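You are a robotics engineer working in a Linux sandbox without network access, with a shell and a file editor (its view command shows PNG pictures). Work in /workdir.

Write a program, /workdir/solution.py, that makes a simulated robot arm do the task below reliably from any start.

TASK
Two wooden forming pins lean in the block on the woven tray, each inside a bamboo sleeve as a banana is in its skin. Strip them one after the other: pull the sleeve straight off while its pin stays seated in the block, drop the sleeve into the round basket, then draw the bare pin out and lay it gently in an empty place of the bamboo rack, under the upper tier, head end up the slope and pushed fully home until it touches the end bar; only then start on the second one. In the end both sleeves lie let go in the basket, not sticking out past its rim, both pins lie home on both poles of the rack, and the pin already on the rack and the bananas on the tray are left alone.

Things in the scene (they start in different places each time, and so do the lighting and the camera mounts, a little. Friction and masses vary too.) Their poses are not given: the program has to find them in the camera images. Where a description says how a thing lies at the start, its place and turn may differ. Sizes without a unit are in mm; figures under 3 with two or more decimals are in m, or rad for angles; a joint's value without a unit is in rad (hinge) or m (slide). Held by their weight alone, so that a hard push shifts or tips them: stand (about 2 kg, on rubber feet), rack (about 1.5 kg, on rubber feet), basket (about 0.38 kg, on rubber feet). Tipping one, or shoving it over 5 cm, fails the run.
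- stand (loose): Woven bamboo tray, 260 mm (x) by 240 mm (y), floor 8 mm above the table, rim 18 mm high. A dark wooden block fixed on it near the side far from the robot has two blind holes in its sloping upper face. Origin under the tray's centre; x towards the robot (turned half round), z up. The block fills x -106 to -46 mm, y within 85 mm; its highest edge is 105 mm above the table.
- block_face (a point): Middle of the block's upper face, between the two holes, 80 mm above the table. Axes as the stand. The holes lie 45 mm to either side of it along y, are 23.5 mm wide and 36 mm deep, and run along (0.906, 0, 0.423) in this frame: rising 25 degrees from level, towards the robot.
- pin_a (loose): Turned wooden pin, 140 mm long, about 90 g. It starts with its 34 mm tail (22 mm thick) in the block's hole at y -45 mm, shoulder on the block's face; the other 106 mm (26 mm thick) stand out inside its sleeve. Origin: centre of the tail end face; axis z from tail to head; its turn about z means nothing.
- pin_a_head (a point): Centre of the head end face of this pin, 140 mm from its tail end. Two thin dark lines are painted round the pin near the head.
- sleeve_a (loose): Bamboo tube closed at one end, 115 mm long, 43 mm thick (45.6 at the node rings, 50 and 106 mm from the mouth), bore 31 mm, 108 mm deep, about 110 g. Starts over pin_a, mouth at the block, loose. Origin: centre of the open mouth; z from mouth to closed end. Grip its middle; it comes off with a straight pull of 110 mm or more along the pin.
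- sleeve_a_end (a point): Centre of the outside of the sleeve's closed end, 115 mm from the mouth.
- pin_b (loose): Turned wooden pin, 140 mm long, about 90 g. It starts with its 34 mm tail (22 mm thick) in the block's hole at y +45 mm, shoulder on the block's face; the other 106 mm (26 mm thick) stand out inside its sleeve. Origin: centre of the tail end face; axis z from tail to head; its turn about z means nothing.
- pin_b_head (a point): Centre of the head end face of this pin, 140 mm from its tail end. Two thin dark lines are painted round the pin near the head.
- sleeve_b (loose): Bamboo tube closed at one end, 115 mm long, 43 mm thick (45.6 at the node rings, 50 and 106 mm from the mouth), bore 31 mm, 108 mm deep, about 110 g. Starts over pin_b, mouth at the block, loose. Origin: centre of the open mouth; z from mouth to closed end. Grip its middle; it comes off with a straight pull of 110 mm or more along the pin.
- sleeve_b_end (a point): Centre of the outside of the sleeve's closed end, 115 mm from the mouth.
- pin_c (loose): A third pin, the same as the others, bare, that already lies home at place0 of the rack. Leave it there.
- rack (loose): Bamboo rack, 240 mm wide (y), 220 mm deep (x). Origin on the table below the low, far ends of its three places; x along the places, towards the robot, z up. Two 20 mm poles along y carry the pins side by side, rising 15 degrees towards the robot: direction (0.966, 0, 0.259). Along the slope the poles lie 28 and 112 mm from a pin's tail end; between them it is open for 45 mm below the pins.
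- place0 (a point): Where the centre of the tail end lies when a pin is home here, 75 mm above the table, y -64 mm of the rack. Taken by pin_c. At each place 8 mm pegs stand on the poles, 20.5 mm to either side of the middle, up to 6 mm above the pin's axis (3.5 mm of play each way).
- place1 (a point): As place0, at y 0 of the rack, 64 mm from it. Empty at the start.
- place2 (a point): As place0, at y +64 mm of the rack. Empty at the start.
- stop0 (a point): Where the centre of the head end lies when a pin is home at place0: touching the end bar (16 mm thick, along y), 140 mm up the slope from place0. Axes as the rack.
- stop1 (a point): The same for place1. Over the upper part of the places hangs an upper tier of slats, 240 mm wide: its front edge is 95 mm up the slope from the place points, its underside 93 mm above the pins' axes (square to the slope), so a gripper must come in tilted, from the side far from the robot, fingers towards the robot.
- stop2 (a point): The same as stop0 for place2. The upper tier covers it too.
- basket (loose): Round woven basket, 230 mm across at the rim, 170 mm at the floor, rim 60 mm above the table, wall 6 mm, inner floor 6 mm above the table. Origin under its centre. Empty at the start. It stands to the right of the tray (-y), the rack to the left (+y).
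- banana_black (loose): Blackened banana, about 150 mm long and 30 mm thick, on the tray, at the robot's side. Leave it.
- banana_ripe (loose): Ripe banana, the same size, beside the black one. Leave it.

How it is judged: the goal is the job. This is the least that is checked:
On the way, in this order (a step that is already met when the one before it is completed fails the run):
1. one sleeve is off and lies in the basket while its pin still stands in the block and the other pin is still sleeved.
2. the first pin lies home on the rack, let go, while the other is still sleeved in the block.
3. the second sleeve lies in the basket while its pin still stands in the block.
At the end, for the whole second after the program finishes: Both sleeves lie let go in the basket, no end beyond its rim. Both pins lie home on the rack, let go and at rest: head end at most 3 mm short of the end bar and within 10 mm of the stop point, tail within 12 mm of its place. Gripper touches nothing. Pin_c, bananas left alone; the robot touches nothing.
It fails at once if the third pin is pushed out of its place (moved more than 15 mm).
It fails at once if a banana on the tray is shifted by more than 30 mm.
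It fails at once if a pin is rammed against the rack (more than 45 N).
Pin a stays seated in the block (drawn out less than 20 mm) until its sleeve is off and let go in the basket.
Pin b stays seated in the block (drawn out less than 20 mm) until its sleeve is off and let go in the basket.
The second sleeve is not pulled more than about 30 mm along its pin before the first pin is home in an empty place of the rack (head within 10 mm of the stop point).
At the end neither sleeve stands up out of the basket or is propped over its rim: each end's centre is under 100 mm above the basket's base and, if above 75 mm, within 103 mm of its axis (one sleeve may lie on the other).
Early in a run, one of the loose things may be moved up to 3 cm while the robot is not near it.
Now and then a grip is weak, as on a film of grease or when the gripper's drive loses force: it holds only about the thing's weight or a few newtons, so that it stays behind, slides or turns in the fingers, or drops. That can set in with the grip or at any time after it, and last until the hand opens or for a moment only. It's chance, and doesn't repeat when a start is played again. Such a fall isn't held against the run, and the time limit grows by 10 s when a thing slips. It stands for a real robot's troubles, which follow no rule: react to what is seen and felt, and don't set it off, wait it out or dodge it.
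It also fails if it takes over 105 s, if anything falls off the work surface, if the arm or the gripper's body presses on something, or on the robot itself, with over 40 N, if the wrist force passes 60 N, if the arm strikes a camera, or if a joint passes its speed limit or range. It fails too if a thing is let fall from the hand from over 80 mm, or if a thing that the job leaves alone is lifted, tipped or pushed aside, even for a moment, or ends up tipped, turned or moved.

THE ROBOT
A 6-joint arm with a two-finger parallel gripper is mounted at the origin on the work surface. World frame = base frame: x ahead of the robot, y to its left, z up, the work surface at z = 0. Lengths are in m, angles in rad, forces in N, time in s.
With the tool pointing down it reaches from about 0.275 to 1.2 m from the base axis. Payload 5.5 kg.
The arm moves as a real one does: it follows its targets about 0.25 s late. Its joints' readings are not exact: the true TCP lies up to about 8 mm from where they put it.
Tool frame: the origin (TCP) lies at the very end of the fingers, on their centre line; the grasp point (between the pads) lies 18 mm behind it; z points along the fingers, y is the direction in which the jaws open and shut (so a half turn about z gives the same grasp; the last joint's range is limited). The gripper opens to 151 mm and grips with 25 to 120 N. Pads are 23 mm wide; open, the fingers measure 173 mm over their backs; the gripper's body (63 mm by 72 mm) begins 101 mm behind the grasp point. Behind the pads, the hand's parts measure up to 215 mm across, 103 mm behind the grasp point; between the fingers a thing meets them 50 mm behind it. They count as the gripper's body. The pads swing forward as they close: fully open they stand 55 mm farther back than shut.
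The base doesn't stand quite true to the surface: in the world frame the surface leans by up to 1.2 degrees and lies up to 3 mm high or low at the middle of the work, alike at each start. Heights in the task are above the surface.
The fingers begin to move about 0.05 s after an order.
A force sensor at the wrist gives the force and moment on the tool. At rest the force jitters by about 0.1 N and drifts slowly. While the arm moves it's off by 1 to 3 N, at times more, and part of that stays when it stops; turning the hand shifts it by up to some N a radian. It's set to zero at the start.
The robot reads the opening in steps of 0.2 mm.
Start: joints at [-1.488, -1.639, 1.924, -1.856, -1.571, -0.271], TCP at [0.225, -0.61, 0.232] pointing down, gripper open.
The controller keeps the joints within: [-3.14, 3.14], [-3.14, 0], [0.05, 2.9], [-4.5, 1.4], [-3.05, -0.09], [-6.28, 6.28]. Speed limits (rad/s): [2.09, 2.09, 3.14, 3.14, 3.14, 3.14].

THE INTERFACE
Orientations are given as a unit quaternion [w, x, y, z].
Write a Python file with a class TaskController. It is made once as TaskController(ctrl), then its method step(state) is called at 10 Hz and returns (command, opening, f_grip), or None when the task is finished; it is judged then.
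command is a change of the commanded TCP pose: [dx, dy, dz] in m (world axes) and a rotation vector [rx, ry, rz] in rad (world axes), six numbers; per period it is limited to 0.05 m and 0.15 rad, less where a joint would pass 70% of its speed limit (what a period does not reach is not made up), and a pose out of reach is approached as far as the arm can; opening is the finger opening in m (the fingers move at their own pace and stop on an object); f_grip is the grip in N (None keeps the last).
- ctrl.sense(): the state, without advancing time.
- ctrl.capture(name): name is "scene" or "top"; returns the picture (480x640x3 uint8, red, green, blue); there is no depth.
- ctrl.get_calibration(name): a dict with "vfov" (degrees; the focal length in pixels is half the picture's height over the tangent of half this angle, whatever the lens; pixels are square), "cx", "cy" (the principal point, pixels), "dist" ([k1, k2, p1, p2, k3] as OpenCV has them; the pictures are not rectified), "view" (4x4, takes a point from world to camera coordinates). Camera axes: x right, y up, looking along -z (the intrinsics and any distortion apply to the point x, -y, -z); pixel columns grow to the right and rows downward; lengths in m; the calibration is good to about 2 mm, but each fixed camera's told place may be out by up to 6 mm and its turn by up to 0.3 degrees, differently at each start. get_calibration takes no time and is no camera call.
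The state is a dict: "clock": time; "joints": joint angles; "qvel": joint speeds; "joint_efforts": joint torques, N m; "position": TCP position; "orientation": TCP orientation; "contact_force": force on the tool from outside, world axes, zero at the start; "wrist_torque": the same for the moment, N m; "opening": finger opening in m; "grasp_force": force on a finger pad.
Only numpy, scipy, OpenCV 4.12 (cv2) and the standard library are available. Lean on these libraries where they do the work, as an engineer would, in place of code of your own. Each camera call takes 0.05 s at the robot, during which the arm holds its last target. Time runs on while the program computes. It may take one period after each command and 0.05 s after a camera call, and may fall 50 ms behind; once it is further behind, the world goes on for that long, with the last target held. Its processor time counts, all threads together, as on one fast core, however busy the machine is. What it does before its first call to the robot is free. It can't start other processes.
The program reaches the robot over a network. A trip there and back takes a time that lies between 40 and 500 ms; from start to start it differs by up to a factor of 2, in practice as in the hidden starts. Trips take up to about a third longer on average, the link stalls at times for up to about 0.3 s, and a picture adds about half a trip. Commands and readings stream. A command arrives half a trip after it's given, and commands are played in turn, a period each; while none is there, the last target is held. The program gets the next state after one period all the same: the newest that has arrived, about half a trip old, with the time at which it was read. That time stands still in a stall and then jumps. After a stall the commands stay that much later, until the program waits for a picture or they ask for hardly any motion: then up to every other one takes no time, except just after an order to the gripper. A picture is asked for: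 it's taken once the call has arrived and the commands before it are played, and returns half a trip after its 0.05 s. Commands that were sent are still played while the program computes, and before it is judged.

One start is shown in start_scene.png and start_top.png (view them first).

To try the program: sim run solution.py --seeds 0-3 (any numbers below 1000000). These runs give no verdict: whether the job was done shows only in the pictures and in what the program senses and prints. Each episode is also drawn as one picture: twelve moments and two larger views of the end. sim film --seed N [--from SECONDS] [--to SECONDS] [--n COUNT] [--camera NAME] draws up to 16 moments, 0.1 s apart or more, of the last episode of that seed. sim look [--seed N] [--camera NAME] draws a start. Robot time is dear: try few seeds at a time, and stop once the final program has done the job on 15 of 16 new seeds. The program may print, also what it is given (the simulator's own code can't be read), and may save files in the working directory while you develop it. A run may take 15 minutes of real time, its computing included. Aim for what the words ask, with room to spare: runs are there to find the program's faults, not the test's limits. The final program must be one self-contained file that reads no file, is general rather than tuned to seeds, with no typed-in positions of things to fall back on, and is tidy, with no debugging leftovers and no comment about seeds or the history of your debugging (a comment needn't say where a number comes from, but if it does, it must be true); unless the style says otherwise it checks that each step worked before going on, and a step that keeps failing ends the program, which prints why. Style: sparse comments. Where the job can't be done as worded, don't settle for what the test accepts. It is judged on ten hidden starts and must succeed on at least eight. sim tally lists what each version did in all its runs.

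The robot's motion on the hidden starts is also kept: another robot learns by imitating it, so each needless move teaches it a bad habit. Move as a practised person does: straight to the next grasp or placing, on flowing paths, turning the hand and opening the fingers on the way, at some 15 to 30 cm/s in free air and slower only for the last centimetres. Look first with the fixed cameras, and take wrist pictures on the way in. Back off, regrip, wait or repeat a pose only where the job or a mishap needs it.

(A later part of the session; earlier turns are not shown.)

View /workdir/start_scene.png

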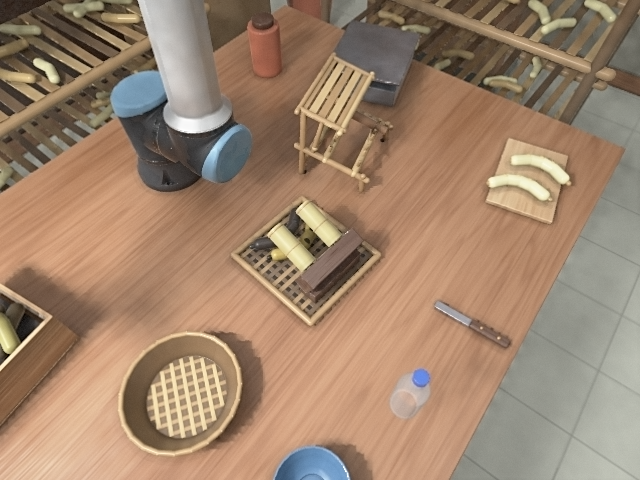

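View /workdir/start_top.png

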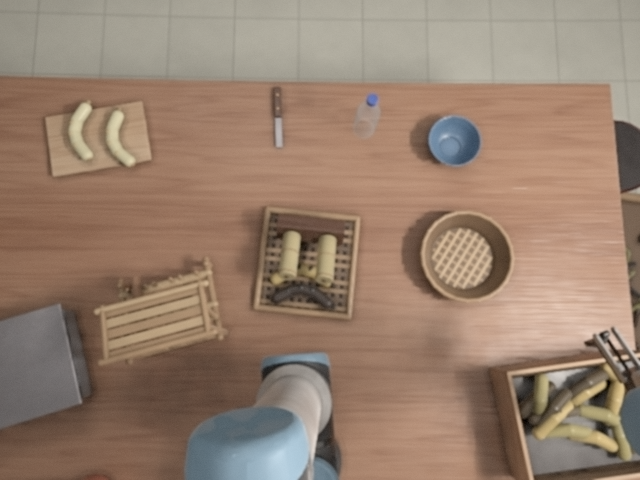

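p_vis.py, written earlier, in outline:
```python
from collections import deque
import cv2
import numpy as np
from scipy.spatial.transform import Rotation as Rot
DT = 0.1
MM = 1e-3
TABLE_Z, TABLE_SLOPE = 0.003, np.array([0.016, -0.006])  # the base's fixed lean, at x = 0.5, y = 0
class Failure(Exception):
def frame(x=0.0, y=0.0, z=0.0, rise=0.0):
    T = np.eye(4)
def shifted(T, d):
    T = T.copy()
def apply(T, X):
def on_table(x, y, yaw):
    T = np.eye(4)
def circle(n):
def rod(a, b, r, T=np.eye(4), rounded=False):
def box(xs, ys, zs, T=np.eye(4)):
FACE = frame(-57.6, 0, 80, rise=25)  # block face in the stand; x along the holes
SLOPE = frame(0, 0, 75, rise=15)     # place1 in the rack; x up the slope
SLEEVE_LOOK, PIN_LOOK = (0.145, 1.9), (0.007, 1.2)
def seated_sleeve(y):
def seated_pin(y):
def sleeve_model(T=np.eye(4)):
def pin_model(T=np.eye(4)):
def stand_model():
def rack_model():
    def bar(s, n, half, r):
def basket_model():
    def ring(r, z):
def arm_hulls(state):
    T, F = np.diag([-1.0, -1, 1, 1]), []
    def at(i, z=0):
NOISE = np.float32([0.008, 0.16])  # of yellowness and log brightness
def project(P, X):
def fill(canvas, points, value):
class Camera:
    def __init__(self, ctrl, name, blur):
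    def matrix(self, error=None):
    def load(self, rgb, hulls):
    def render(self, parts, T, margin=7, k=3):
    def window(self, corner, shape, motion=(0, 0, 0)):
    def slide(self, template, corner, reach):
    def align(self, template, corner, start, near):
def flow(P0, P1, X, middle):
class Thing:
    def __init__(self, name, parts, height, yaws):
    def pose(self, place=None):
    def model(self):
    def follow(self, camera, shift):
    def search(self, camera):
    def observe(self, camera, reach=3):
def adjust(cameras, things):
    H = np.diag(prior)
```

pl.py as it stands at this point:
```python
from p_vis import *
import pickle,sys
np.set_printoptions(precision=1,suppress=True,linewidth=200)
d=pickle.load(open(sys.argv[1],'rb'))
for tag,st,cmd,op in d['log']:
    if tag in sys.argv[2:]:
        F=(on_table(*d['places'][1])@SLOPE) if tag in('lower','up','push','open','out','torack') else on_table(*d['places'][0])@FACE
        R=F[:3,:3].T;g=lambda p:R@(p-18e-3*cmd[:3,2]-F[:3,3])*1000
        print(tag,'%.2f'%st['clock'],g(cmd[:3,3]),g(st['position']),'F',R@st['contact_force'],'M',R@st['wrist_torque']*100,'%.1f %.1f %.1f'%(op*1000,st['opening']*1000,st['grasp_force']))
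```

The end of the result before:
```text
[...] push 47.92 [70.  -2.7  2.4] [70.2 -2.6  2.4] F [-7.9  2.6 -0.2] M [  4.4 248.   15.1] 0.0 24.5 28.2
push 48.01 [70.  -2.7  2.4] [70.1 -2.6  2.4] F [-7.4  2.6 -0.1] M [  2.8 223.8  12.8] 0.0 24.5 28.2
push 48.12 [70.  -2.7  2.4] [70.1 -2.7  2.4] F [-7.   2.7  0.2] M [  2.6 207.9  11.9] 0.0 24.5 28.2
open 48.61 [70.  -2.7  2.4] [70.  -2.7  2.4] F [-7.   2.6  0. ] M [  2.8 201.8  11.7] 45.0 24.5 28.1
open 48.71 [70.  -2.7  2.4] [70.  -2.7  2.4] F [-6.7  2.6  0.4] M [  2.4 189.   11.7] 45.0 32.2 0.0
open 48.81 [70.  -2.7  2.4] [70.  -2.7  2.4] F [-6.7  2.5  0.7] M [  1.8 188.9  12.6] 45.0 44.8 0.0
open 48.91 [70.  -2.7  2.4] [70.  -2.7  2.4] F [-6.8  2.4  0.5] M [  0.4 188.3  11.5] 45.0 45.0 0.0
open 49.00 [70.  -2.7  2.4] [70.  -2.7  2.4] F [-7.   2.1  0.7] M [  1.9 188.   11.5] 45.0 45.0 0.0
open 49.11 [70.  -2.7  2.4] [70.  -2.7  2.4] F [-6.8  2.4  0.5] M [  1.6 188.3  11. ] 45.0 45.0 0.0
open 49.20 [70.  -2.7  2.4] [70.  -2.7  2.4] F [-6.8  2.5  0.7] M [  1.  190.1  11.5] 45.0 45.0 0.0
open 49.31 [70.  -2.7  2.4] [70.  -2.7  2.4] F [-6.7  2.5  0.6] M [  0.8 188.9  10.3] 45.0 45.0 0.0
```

```bash
cd /workdir; cat > v2.py <<'E'
from p_vis import *
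import pickle,sys
fn=sys.argv[1];d=pickle.load(open(fn+'.pkl','rb'))
class C: get_calibration=staticmethod(lambda n:d['cal'][n])
cams=[Camera(C,'scene',.7),Camera(C,'top',1.1)]
rows=[]
for c,e in zip(cams,d['err']):
    c.error=e;r=[]
    for tag in sys.argv[2:]:
        ims,st=pickle.load(open(f'{fn}_{tag}.pic','rb'));im=cv2.remap(ims[c.name],*c.maps,cv2.INTER_CUBIC)
        T=np.eye(4);T[:3,:3]=Rot.from_quat(st['orientation'],scalar_first=True).as_matrix();T[:3,3]=st['position']
        p=project(c.matrix()@T,np.array([0,0,-.06]))
        M=np.array([[3,0,240-3*p[0]],[0,3,240-3*p[1]]]);z=cv2.warpAffine(im,M,(480,480),flags=cv2.INTER_CUBIC)
        for k in(-1,1):
            for zz in (0,-.119):cv2.circle(z,tuple((M@[*project(c.matrix()@T,np.array([0,k*st['opening']/2,zz])),1]).astype(int)),2,(255,0,0),-1)
        r.append(z)
    rows.append(np.hstack(r))
cv2.imwrite('a.png',np.vstack(rows)[:,:,::-1])
E
python3 v2.py d/e00 hover at pulled drop; cp a.png b.png;python3 v2.py d/e00 pinhover drawn rackhover end
```

View /workdir/b.png

View /workdir/a.png

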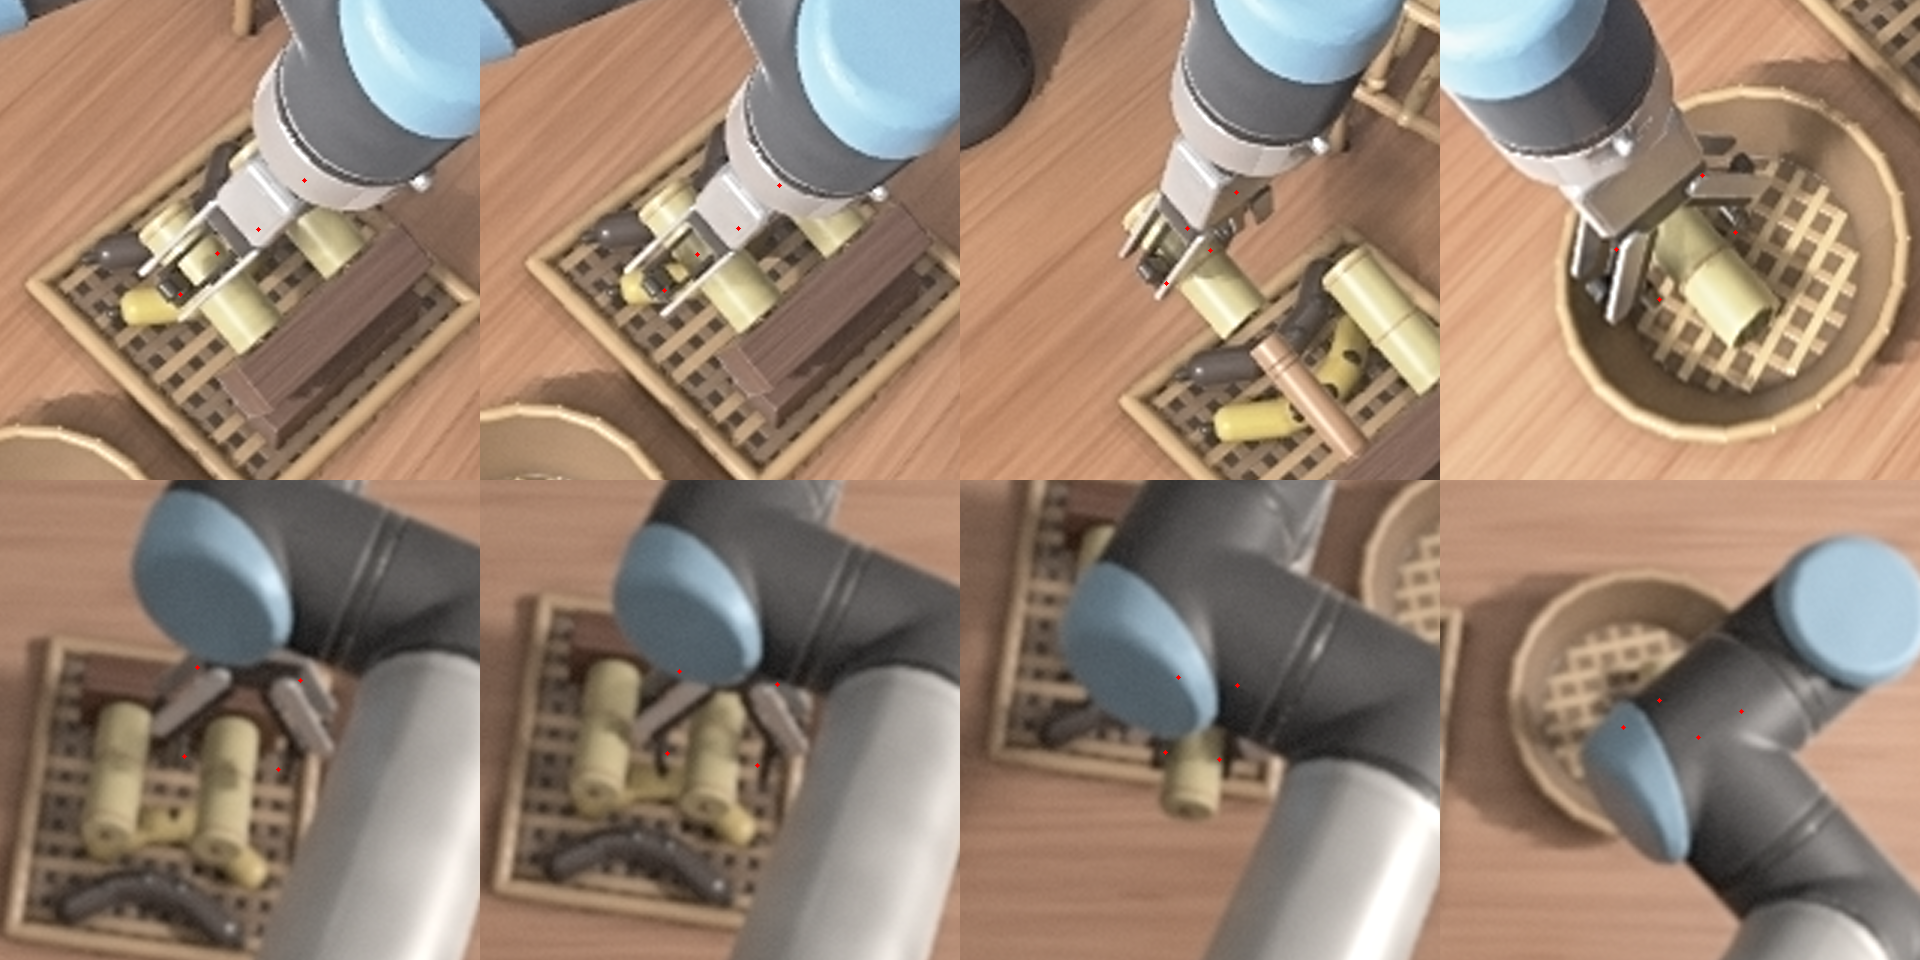

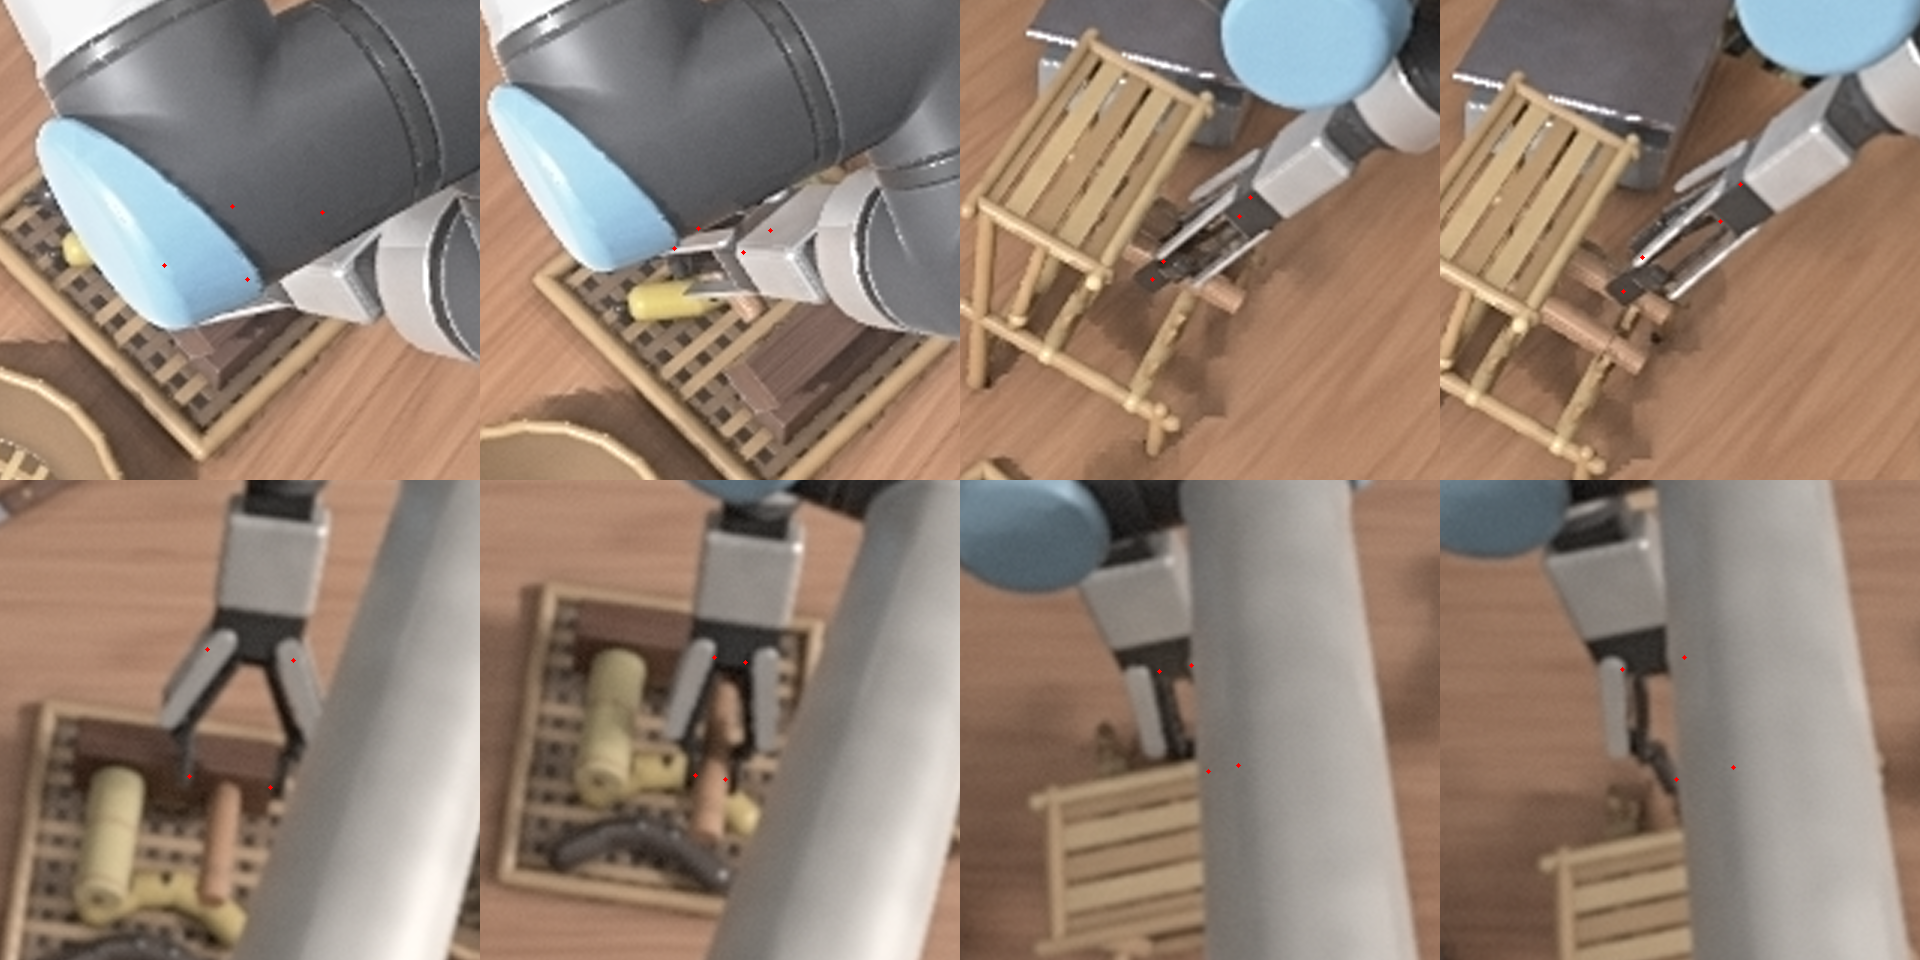

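```bash
cd /workdir; python3 pl.py d/e00.pkl close pull | awk 'NR>18 && NR%2' | cut -c1-140; cat > p_ctl.py <<'E'


# ---------------------------------------------------------------- motion

FAST, NEAR = 0.27, 0.10  # m/s in free air and close to things
TURN_RATE = 1.0
LEVER = 0.27             # wrist sensor to grasp point
SLEEVE_GRASP, PIN_GRASP, LEAN = 68, 77, 18
SLEEVE_WIDTH, PIN_WIDTH = 43 * MM, 26 * MM
GRIP = 40


def hand(T, s=0.0, y=0.0, n=0.0, lean=0.0, back=0.0):
    """TCP pose for a grasp point at (s, y, n) mm of T, leaning towards -x, then drawn back along the fingers."""
    return T @ frame(s, y, n, rise=lean) @ np.diag([-1.0, 1, -1, 1]) @ frame(0, 0, 18 - back)


class Arm:
    """Motions are generators that yield one TCP target per period."""

    def __init__(self, ctrl):
        self.state = ctrl.sense()
        self.target = self.tcp()
        self.opening = self.state["opening"]
        self.wrenches = deque(maxlen=12)
        self.held = None
        self.update(self.state)

    def update(self, state):
        if not self.wrenches or state["clock"] > self.state["clock"]:
            self.wrenches.append(np.r_[state["contact_force"], state["wrist_torque"]])
        self.state = state

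    def command(self, T):
        turn = Rot.from_matrix(T[:3, :3] @ self.target[:3, :3].T).as_rotvec()
        step, self.target = np.r_[T[:3, 3] - self.target[:3, 3], turn], T
        return step, self.opening, GRIP

    def tcp(self):
        T = np.eye(4)
        T[:3, :3] = Rot.from_quat(self.state["orientation"], scalar_first=True).as_matrix()
        T[:3, 3] = self.state["position"]
        return T

    def wrench(self, samples=3):
        return np.mean(list(self.wrenches)[-samples:], axis=0)

    def side_force(self, change):
        """Force along the jaws, read from the moment, which is far less noisy."""
        return -change[3:] @ self.target[:3, 0] / LEVER

    def wait(self, seconds):
        for _ in range(round(seconds / DT)):
            yield self.target

    def settle(self, within=0.001):
        for _ in range(15):
            if np.linalg.norm(self.state["position"] - self.target[:3, 3]) < within:
                return
            yield self.target

    def move(self, *legs):
        """Flow through (pose, speed) legs, rounding the corners."""
        start = Rot.from_matrix(self.target[:3, :3])
        knots, times = [np.r_[self.target[:3, 3], 0, 0, 0]], [0.0]
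        for T, speed in legs:
            knots.append(np.r_[T[:3, 3], (Rot.from_matrix(T[:3, :3]) * start.inv()).as_rotvec()])
            d = knots[-1] - knots[-2]
            times.append(times[-1] + max(np.linalg.norm(d[:3]) / speed, np.linalg.norm(d[3:]) / TURN_RATE, 0.01))
        ticks = np.arange(-2, np.ceil(times[-1] / DT) + 4) * DT
        path = [np.convolve(np.interp(ticks, times, c), [0.2, 0.3, 0.3, 0.2], "valid") for c in np.transpose(knots)]
        for p in np.transpose(path):
            T = np.eye(4)
            T[:3, :3], T[:3, 3] = (Rot.from_rotvec(p[3:]) * start).as_matrix(), p[:3]
            yield T

    def clasp(self, width, play):
        """Close on a thing; if one finger meets it early, step across to it. Returns that step."""
        self.opening = width + 2 * play
        yield from self.settle(0.0007)
        start, rest = self.target[:3, 3], self.wrench(2)
        while self.state["opening"] > width + 0.002 and self.opening > width - 0.004:
            side = self.side_force(self.wrenches[-1] - rest)
            if abs(side) > 0.4:
                self.opening = self.state["opening"]
                across = np.sign(side) * (self.opening - width) / 2 * self.target[:3, 1]
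                yield shifted(self.target, across)
                yield from self.settle(0.0015)
                break
            self.opening -= 0.002
            yield self.target
        self.opening = width - 0.009
        yield from self.wait(0.3)
        for _ in range(10):
            if self.state["grasp_force"] > 0.7 * GRIP:
                break
            yield self.target
        return self.target[:3, 3] - start

    def touch(self, direction, distance, speed):
        """Creep until something is felt and stop there. Returns the wrench felt, or None."""
        start, gone, seen = self.state["position"], 0.0, 0
        origin = self.target
        while (self.state["position"] - start) @ direction < distance - 0.0005:
            gone = min(gone + speed(gone) * DT, distance + 0.001)
            yield shifted(origin, gone * direction)
            seen += 1
            recent = np.array(self.wrenches)[-min(seen + 1, 7):]
            change = recent[-1] - np.median(recent[:max(1, len(recent) - 2)], axis=0)
            if -change[:3] @ direction > 1.3 or (np.linalg.norm(change[3:]) > 0.15 and -change[:3] @ direction > 0.4):
                rest = recent[-1] - change
                here = shifted(origin, ((self.state["position"] - origin[:3, 3]) @ direction - 0.0004) * direction)
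                yield shifted(here, -0.001 * direction)
                felt = [change]
                for _ in range(3):
                    felt.append(self.wrenches[-1] - rest)
                    yield here
                return max(felt, key=lambda w: np.linalg.norm(w[:3]))
        return None


# ---------------------------------------------------------------- the job

class TaskController:
    def __init__(self, ctrl):
        self.ctrl = ctrl
        self.stand, self.rack, self.basket = make_things()
        self.scene, self.top = self.cameras = [Camera(ctrl, "scene", 0.7), Camera(ctrl, "top", 1.1)]
        self.arm = Arm(ctrl)
        self.across = 0.0  # how far along its jaws the hand must aim off, learnt by touch
        self.home = None
        self.job = self.run()

    def step(self, state):
        self.arm.update(state)
        try:
            target = next(self.job, None)
        except Failure as why:
            print("Stopped:", why)
            return None
        return None if target is None else self.arm.command(target)

    def look(self, *cameras):
        for camera in cameras:
            rgb = self.ctrl.capture(camera.name)
            self.arm.update(self.ctrl.sense())
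            camera.load(rgb, arm_hulls(self.arm.state))

    def aim(self, T):
        return shifted(T, self.across * T[:3, 1])

    def run(self):
        things = self.stand, self.rack, self.basket
        self.stand.extras = sleeve_model(seated_sleeve(-45)) + sleeve_model(seated_sleeve(45))
        self.look(*self.cameras)
        for thing in things:
            thing.search(self.top)
        for _ in range(3):
            adjust(self.cameras, things)
        way = []
        for hole, place, spot in ((45, 0, 36), (-45, 64, -36)):
            yield from self.strip(hole, spot, way)
            way = yield from self.lay(hole, place)
        yield from self.arm.move(way[0])
        yield from self.arm.settle()
        self.look(*self.cameras)

    def strip(self, hole, spot, way):
        arm = self.arm
        S = self.aim(self.stand.pose() @ seated_sleeve(hole))
        first = not way
        arm.opening = 0.076 if first else 0.066
        self.tag = 'tosleeve'
        yield from arm.move(*way, (hand(S, SLEEVE_GRASP, back=100), FAST), (hand(S, SLEEVE_GRASP, back=62), FAST))
        self.look(*self.cameras)
        yield from arm.move((hand(S, SLEEVE_GRASP), NEAR))
        self.tag = 'clasp'
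        step = yield from arm.clasp(SLEEVE_WIDTH, 0.014 if first else 0.006)
        self.across += step @ S[:3, 1]
        print('sleeve', self.across, arm.state['opening'])
        S = shifted(S, step)
        self.tag = 'pull'
        yield from arm.move((hand(S, SLEEVE_GRASP + 8, n=2.5), 0.05), (hand(S, SLEEVE_GRASP + 132, n=8), 0.12))
        yield from arm.settle(0.012)
        self.look(*self.cameras)
        self.tag = 'basket'
        B = self.aim(on_table(*self.basket.place[:2], self.stand.place[2]))
        yield from arm.move((hand(S, SLEEVE_GRASP + 135, 70, 15), FAST), (hand(B, 10, spot, 130), FAST),
                            (hand(B, 10, spot, 70), FAST), (hand(B, 10, spot, 37), NEAR))
        yield from arm.settle(0.004)
        arm.opening = 0.056
        yield from arm.wait(0.2)
        self.look(*self.cameras)

    def lay(self, hole, place):
        arm = self.arm
        P = self.aim(self.stand.pose() @ seated_pin(hole))
        self.tag = 'topin'
        yield from arm.move((arm.target @ frame(0, 0, -100), FAST), (hand(P, PIN_GRASP, lean=LEAN, back=85), FAST),
                            (hand(P, PIN_GRASP, lean=LEAN, back=35), FAST), (hand(P, PIN_GRASP, lean=LEAN), NEAR))
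        self.tag = 'clasp2'
        step = yield from arm.clasp(PIN_WIDTH, 0.006)
        self.across += step @ P[:3, 1]
        print('pin', self.across, arm.state['opening'])
        P = shifted(P, step)
        self.tag = 'draw'
        K = self.aim(self.rack.pose() @ SLOPE)
        corner = hand(K, 10, 190, 95, LEAN)
        yield from arm.move((hand(P, PIN_GRASP + 52, n=1.1, lean=LEAN), 0.06), (hand(P, PIN_GRASP + 58, n=55, lean=LEAN), 0.18),
                            (corner, FAST), (hand(K, 35, place + 20, 55, LEAN), FAST), (hand(K, PIN_GRASP - 12, place, 26, LEAN), NEAR))
        yield from arm.settle(0.003)
        self.look(*self.cameras)
        self.tag = 'lower'
        for _ in range(4):
            felt = yield from arm.touch(-K[:3, 2], 0.04, lambda gone: 0.012 if gone < 0.018 else 0.006)
            at = apply(np.linalg.inv(K), (arm.target @ frame(0, 0, -18))[:3, 3]) / MM
            if felt is None:
                raise Failure("no poles")
            side = arm.side_force(felt)
            print('down', at.round(1), (felt[:3] @ K[:3, :3]).round(1), (felt[3:] @ K[:3, :3]).round(2), round(side, 1))
            if abs(side) < 0.25 * np.linalg.norm(felt[:3]):
                break
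            yield from arm.move((shifted(arm.target, np.sign(side) * 0.0035 * K[:3, 1] + 0.001 * K[:3, 2]), 0.03))
        self.tag = 'push'
        yield shifted(arm.target, 0.0005 * K[:3, 2])
        felt = yield from arm.touch(K[:3, 0], 0.026, lambda gone: 0.007)
        at = apply(np.linalg.inv(K), (arm.target @ frame(0, 0, -18))[:3, 3]) / MM
        print('home', at.round(1), None if felt is None else (felt[:3] @ K[:3, :3]).round(1))
        self.tag = 'open'
        arm.opening = 0.042
        yield from arm.wait(0.2)
        self.look(*self.cameras)
        return [(arm.target @ frame(0, 0, -80), 0.2), (hand(K, 25, 190, 120, LEAN), FAST)]
E
cat > p_dbg.py <<'E'


import pickle, glob, time, traceback
_Base = TaskController
class _Ctrl:
    def __init__(s, c, o): s.c, s.o = c, o; s.sense, s.get_calibration = c.sense, c.get_calibration
    def capture(s, n):
        im = s.c.capture(n); st = s.c.sense()
        with open(s.o.fn + '.pic', 'ab') as f: pickle.dump((s.o.where(), n, im, st, [c.error.copy() for c in s.o.cameras], [None if t.place is None else t.place.copy() for t in (s.o.stand, s.o.rack, s.o.basket)]), f)
        return im
class TaskController(_Base):
    def __init__(s, ctrl):
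        cal = {n: ctrl.get_calibration(n) for n in ('scene', 'top')}
        s.fn = '/workdir/d/r%03d' % len(glob.glob('/workdir/d/r*.log')); s.tag = ''
        s.f = open(s.fn + '.log', 'wb'); pickle.dump(cal, s.f); s.f.flush(); print(s.fn)
        super().__init__(_Ctrl(ctrl, s))
    def where(s):
        g, out = s.job, []
        while g is not None and getattr(g, 'gi_frame', None) is not None:
            out.append(g.gi_code.co_name); g = g.gi_yieldfrom
        return s.tag + ':' + '/'.join(out[1:])
    def step(s, st):
        t = time.process_time(); r = super().step(st)
        pickle.dump((s.where(), st, s.arm.target, s.arm.opening, time.process_time() - t, [None if t.place is None else t.place.copy() for t in (s.stand, s.rack, s.basket)]), s.f); s.f.flush()
        return r
E
cat > pl.py <<'E'
from p_vis import *
import pickle,sys
np.set_printoptions(precision=1,suppress=True,linewidth=200)
def stream(fn):
    f=open(fn,'rb');o=[]
    while True:
        try:o.append(pickle.load(f))
        except Exception:return o
if __name__=='__main__':
    L=stream('d/r%03d.log'%int(sys.argv[1]))[1:];a,b=float(sys.argv[2]),float(sys.argv[3]);k=int(sys.argv[4]) if len(sys.argv)>4 else 1
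    for tag,st,cmd,op,cpu,pl in L[::k]:
        if a<=st['clock']<=b and pl[0] is not None:
            near=np.linalg.norm(cmd[:2,3]-pl[1][:2])<np.linalg.norm(cmd[:2,3]-pl[0][:2])
            F=(on_table(*pl[1])@SLOPE) if near else on_table(*pl[0])@FACE
            R=F[:3,:3].T;g=lambda p:R@(p-18e-3*cmd[:3,2]-F[:3,3])*1000
            print(tag[-22:],'%.2f'%st['clock'],g(cmd[:3,3]),g(st['position']),'F',R@st['contact_force'],'M',(R@st['wrist_torque']*100).round().astype(int),'%.1f %.1f %.0f'%(op*1000,st['opening']*1000,st['grasp_force']))
E
cat p_vis.py p_ctl.py p_dbg.py > dev.py; sim run dev.py --seeds 0-3
```

```text
close 10.18 [59.9 45.  -6.7] [59.9 45.  -6.7] F [-5.5  1.1  1.6] M [  1.4 129.4   6.8] 47.0 48.1 0.0
close 10.40 [59.9 45.  -6.7] [59.9 45.  -6.7] F [-5.4  0.6  1.7] M [ -4.  132.3   6.9] 45.0 46.1 0.1
close 10.60 [59.9 45.  -6.7] [59.9 44.9 -6.7] F [-5.3  0.4  2.1] M [-27.1 122.3   9. ] 43.0 44.1 0.6
close 10.80 [59.9 45.  -6.7] [59.9 44.9 -6.6] F [-4.3  0.2  3.3] M [-40.2  94.5  12.1] 41.0 42.7 22.9
close 10.99 [59.9 45.  -6.7] [59.9 44.9 -6.6] F [-4.  -0.2  3.4] M [-41.5  95.2  10.7] 0.0 42.5 25.5
close 11.19 [59.9 45.  -6.7] [59.9 44.9 -6.6] F [-4.3 -0.1  3.3] M [-43.   94.   11.5] 0.0 42.5 25.5
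close 11.40 [59.9 45.  -6.7] [59.9 44.9 -6.6] F [-4.3 -0.1  3.2] M [-43.6  94.   10.7] 0.0 42.5 25.5
close 11.59 [59.9 45.  -6.7] [59.9 44.9 -6.6] F [-3.9 -0.1  3.3] M [-42.9  93.8  11. ] 0.0 42.5 25.5
pull 12.19 [60.5 45.  -6.5] [59.9 44.9 -6.6] F [-4.  -0.1  3.1] M [-43.4  92.8  11.6] 0.0 42.5 25.5
pull 12.39 [65.4 45.  -5.6] [60.  45.  -6.5] F [-5.9  0.6  2.6] M [-15.8 159.7   5.9] 0.0 42.5 25.4
pull 12.60 [76.9 45.  -5.2] [62.7 45.  -6.1] F [-5.9  0.7  0.9] M [ -3.6 149.3   6.3] 0.0 42.5 25.5
pull 12.79 [90.9 45.  -5.5] [69.9 45.  -5.6] F [-6.   1.3  1.1] M [  3.2 147.1   4.9] 0.0 42.5 25.6
pull 12.99 [104.9  45.   -5.7] [81.7 45.  -5.4] F [-6.1  1.2  0.9] M [  3.2 145.9   6.3] 0.0 42.5 25.6
pull 13.20 [118.9  45.   -6. ] [95.7 45.  -5.6] F [-5.9  0.7  1. ] M [  1.3 143.5   5.8] 0.0 42.5 25.6
pull 13.39 [132.9  45.   -6.3] [109.   45.   -5.8] F [-5.5  0.6  0.6] M [  3.  143.4   6.9] 0.0 42.5 25.6
pull 13.60 [146.9  45.   -6.6] [123.6  45.   -6.1] F [-5.4  1.1  0.6] M [  1.7 143.7   6. ] 0.0 42.5 25.6
pull 13.80 [160.9  45.   -6.8] [137.6  45.   -6.4] F [-5.9  1.3  0.5] M [  3.2 145.9   6.5] 0.0 42.5 25.6
pull 14.00 [174.8  45.   -7.1] [151.6  45.   -6.6] F [-5.5  0.8  1. ] M [  3.8 143.7   6.3] 0.0 42.5 25.6
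pull 14.20 [183.7  45.   -7.3] [165.5  45.   -6.9] F [-5.4  1.6  0.7] M [  2.3 141.6   6.7] 0.0 42.5 25.6
pull 14.39 [185.1  45.   -7.3] [176.7  45.   -7.1] F [-5.2  1.1  0.5] M [  1.8 136.7   5.6] 0.0 42.5 25.6
pull 14.60 [185.1  45.   -7.3] [182.9  45.   -7.3] F [-5.4  1.5  0.9] M [  3.4 141.4   7. ] 0.0 42.5 25.6
pull 14.78 [185.1  45.   -7.3] [184.5  45.   -7.3] F [-5.6  1.4  0.8] M [  2.9 141.5   5.8] 0.0 42.5 25.6
seed 0: ran (56.74 s, 1.25 s of it while the program computed)
  peaks (forces smoothed over 0.04 s; joint_speed as a share of its limit): {'wrist_N': 20.4, 'joint_speed': 0.26}
  printed:
    /workdir/d/r000
    sleeve 0.0 0.04185
    pin 0.0 0.02385
    down [65.   0.  -0.6] [ 4.5  0.7 20.8] [ 0.27 -4.44  0.1 ] 1.1
    home [64.6  0.  -0.1] [-0.9 -0.1 -4.4]
    sleeve 0.0 0.04185
    pin 0.0 0.02385
    down [65.  64.   0.8] [-0.5  0.1  5.6] [ 0.04 -0.89  0.01] 0.2
    home [76.9 64.   1.3] [-7.   0.  -0.5]
seed 1: ran (54.83 s, 1.0 s of it while the program computed)
  peaks (forces smoothed over 0.04 s; joint_speed as a share of its limit): {'wrist_N': 12.55, 'joint_speed': 0.28}
  printed:
    /workdir/d/r002
    sleeve 0.005387499999999992 0.04185
    pin 0.005387499999999992 0.02385
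    down [65.  -0.  -0.2] [1.2 0.4 9.8] [ 0.14 -1.78  0.07] 0.6
    home [64.6  0.   0.3] [-0.6  0.2 -0.8]
    sleeve 0.005387499999999992 0.04185
    pin 0.005387499999999992 0.02385
    down [65.  64.   0.4] [ 1.  -0.1 10.4] [ 0.04 -1.89  0.03] 0.2
    home [76.6 64.   0.9] [-5.9  0.3 -0.3]
seed 2: ran (56.25 s, 1.5 s of it while the program computed)
  peaks (forces smoothed over 0.04 s; joint_speed as a share of its limit): {'wrist_N': 13.89, 'joint_speed': 0.27}
  printed:
    /workdir/d/r001
    sleeve 0.0 0.04185
    pin 0.0017374999999999977 0.02385
    down [65.  -0.   0.4] [ 2.4  0.7 15.6] [ 0.25 -3.04  0.1 ] 1.0
    home [64.6 -0.   0.9] [ 0.1  0.4 -2.6]
    sleeve 0.0017374999999999977 0.04185
    pin 0.0017374999999999977 0.023625
    down [65.  64.   0.5] [ 1.5  0.3 12.3] [ 0.11 -2.34  0.04] 0.4
    home [77. 64.  1.] [-6.9 -0.4 -0.4]
seed 3: ran (56.98 s, 0.78 s of it while the program computed)
  peaks (forces smoothed over 0.04 s; joint_speed as a share of its limit): {'wrist_N': 25.04, 'joint_speed': 0.3}
  printed:
    /workdir/d/r003
    sleeve 0.0 0.04185
    pin 0.0 0.02385
    down [65.  -0.  -0.4] [1.1 0.1 8. ] [-0.01 -1.49 -0.01] -0.0
    home [75.1  0.   0.1] [-7.2 -0.1 -0.6]
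    sleeve 0.0 0.04185
    pin 0.0 0.02385
    down [65.  64.   0.3] [ 0.7 -0.2  8.4] [-0.09 -1.5  -0.03] -0.3
    home [76.1 64.   0.8] [-6.3 -0.4 -0.8]
seed 0 drawn, picture: /workdir/pics/film_18_0.png
seed 1 drawn, picture: /workdir/pics/film_18_1.png
seed 2 drawn, picture: /workdir/pics/film_18_2.png
seed 3 drawn, picture: /workdir/pics/film_18_3.png
4 run
```

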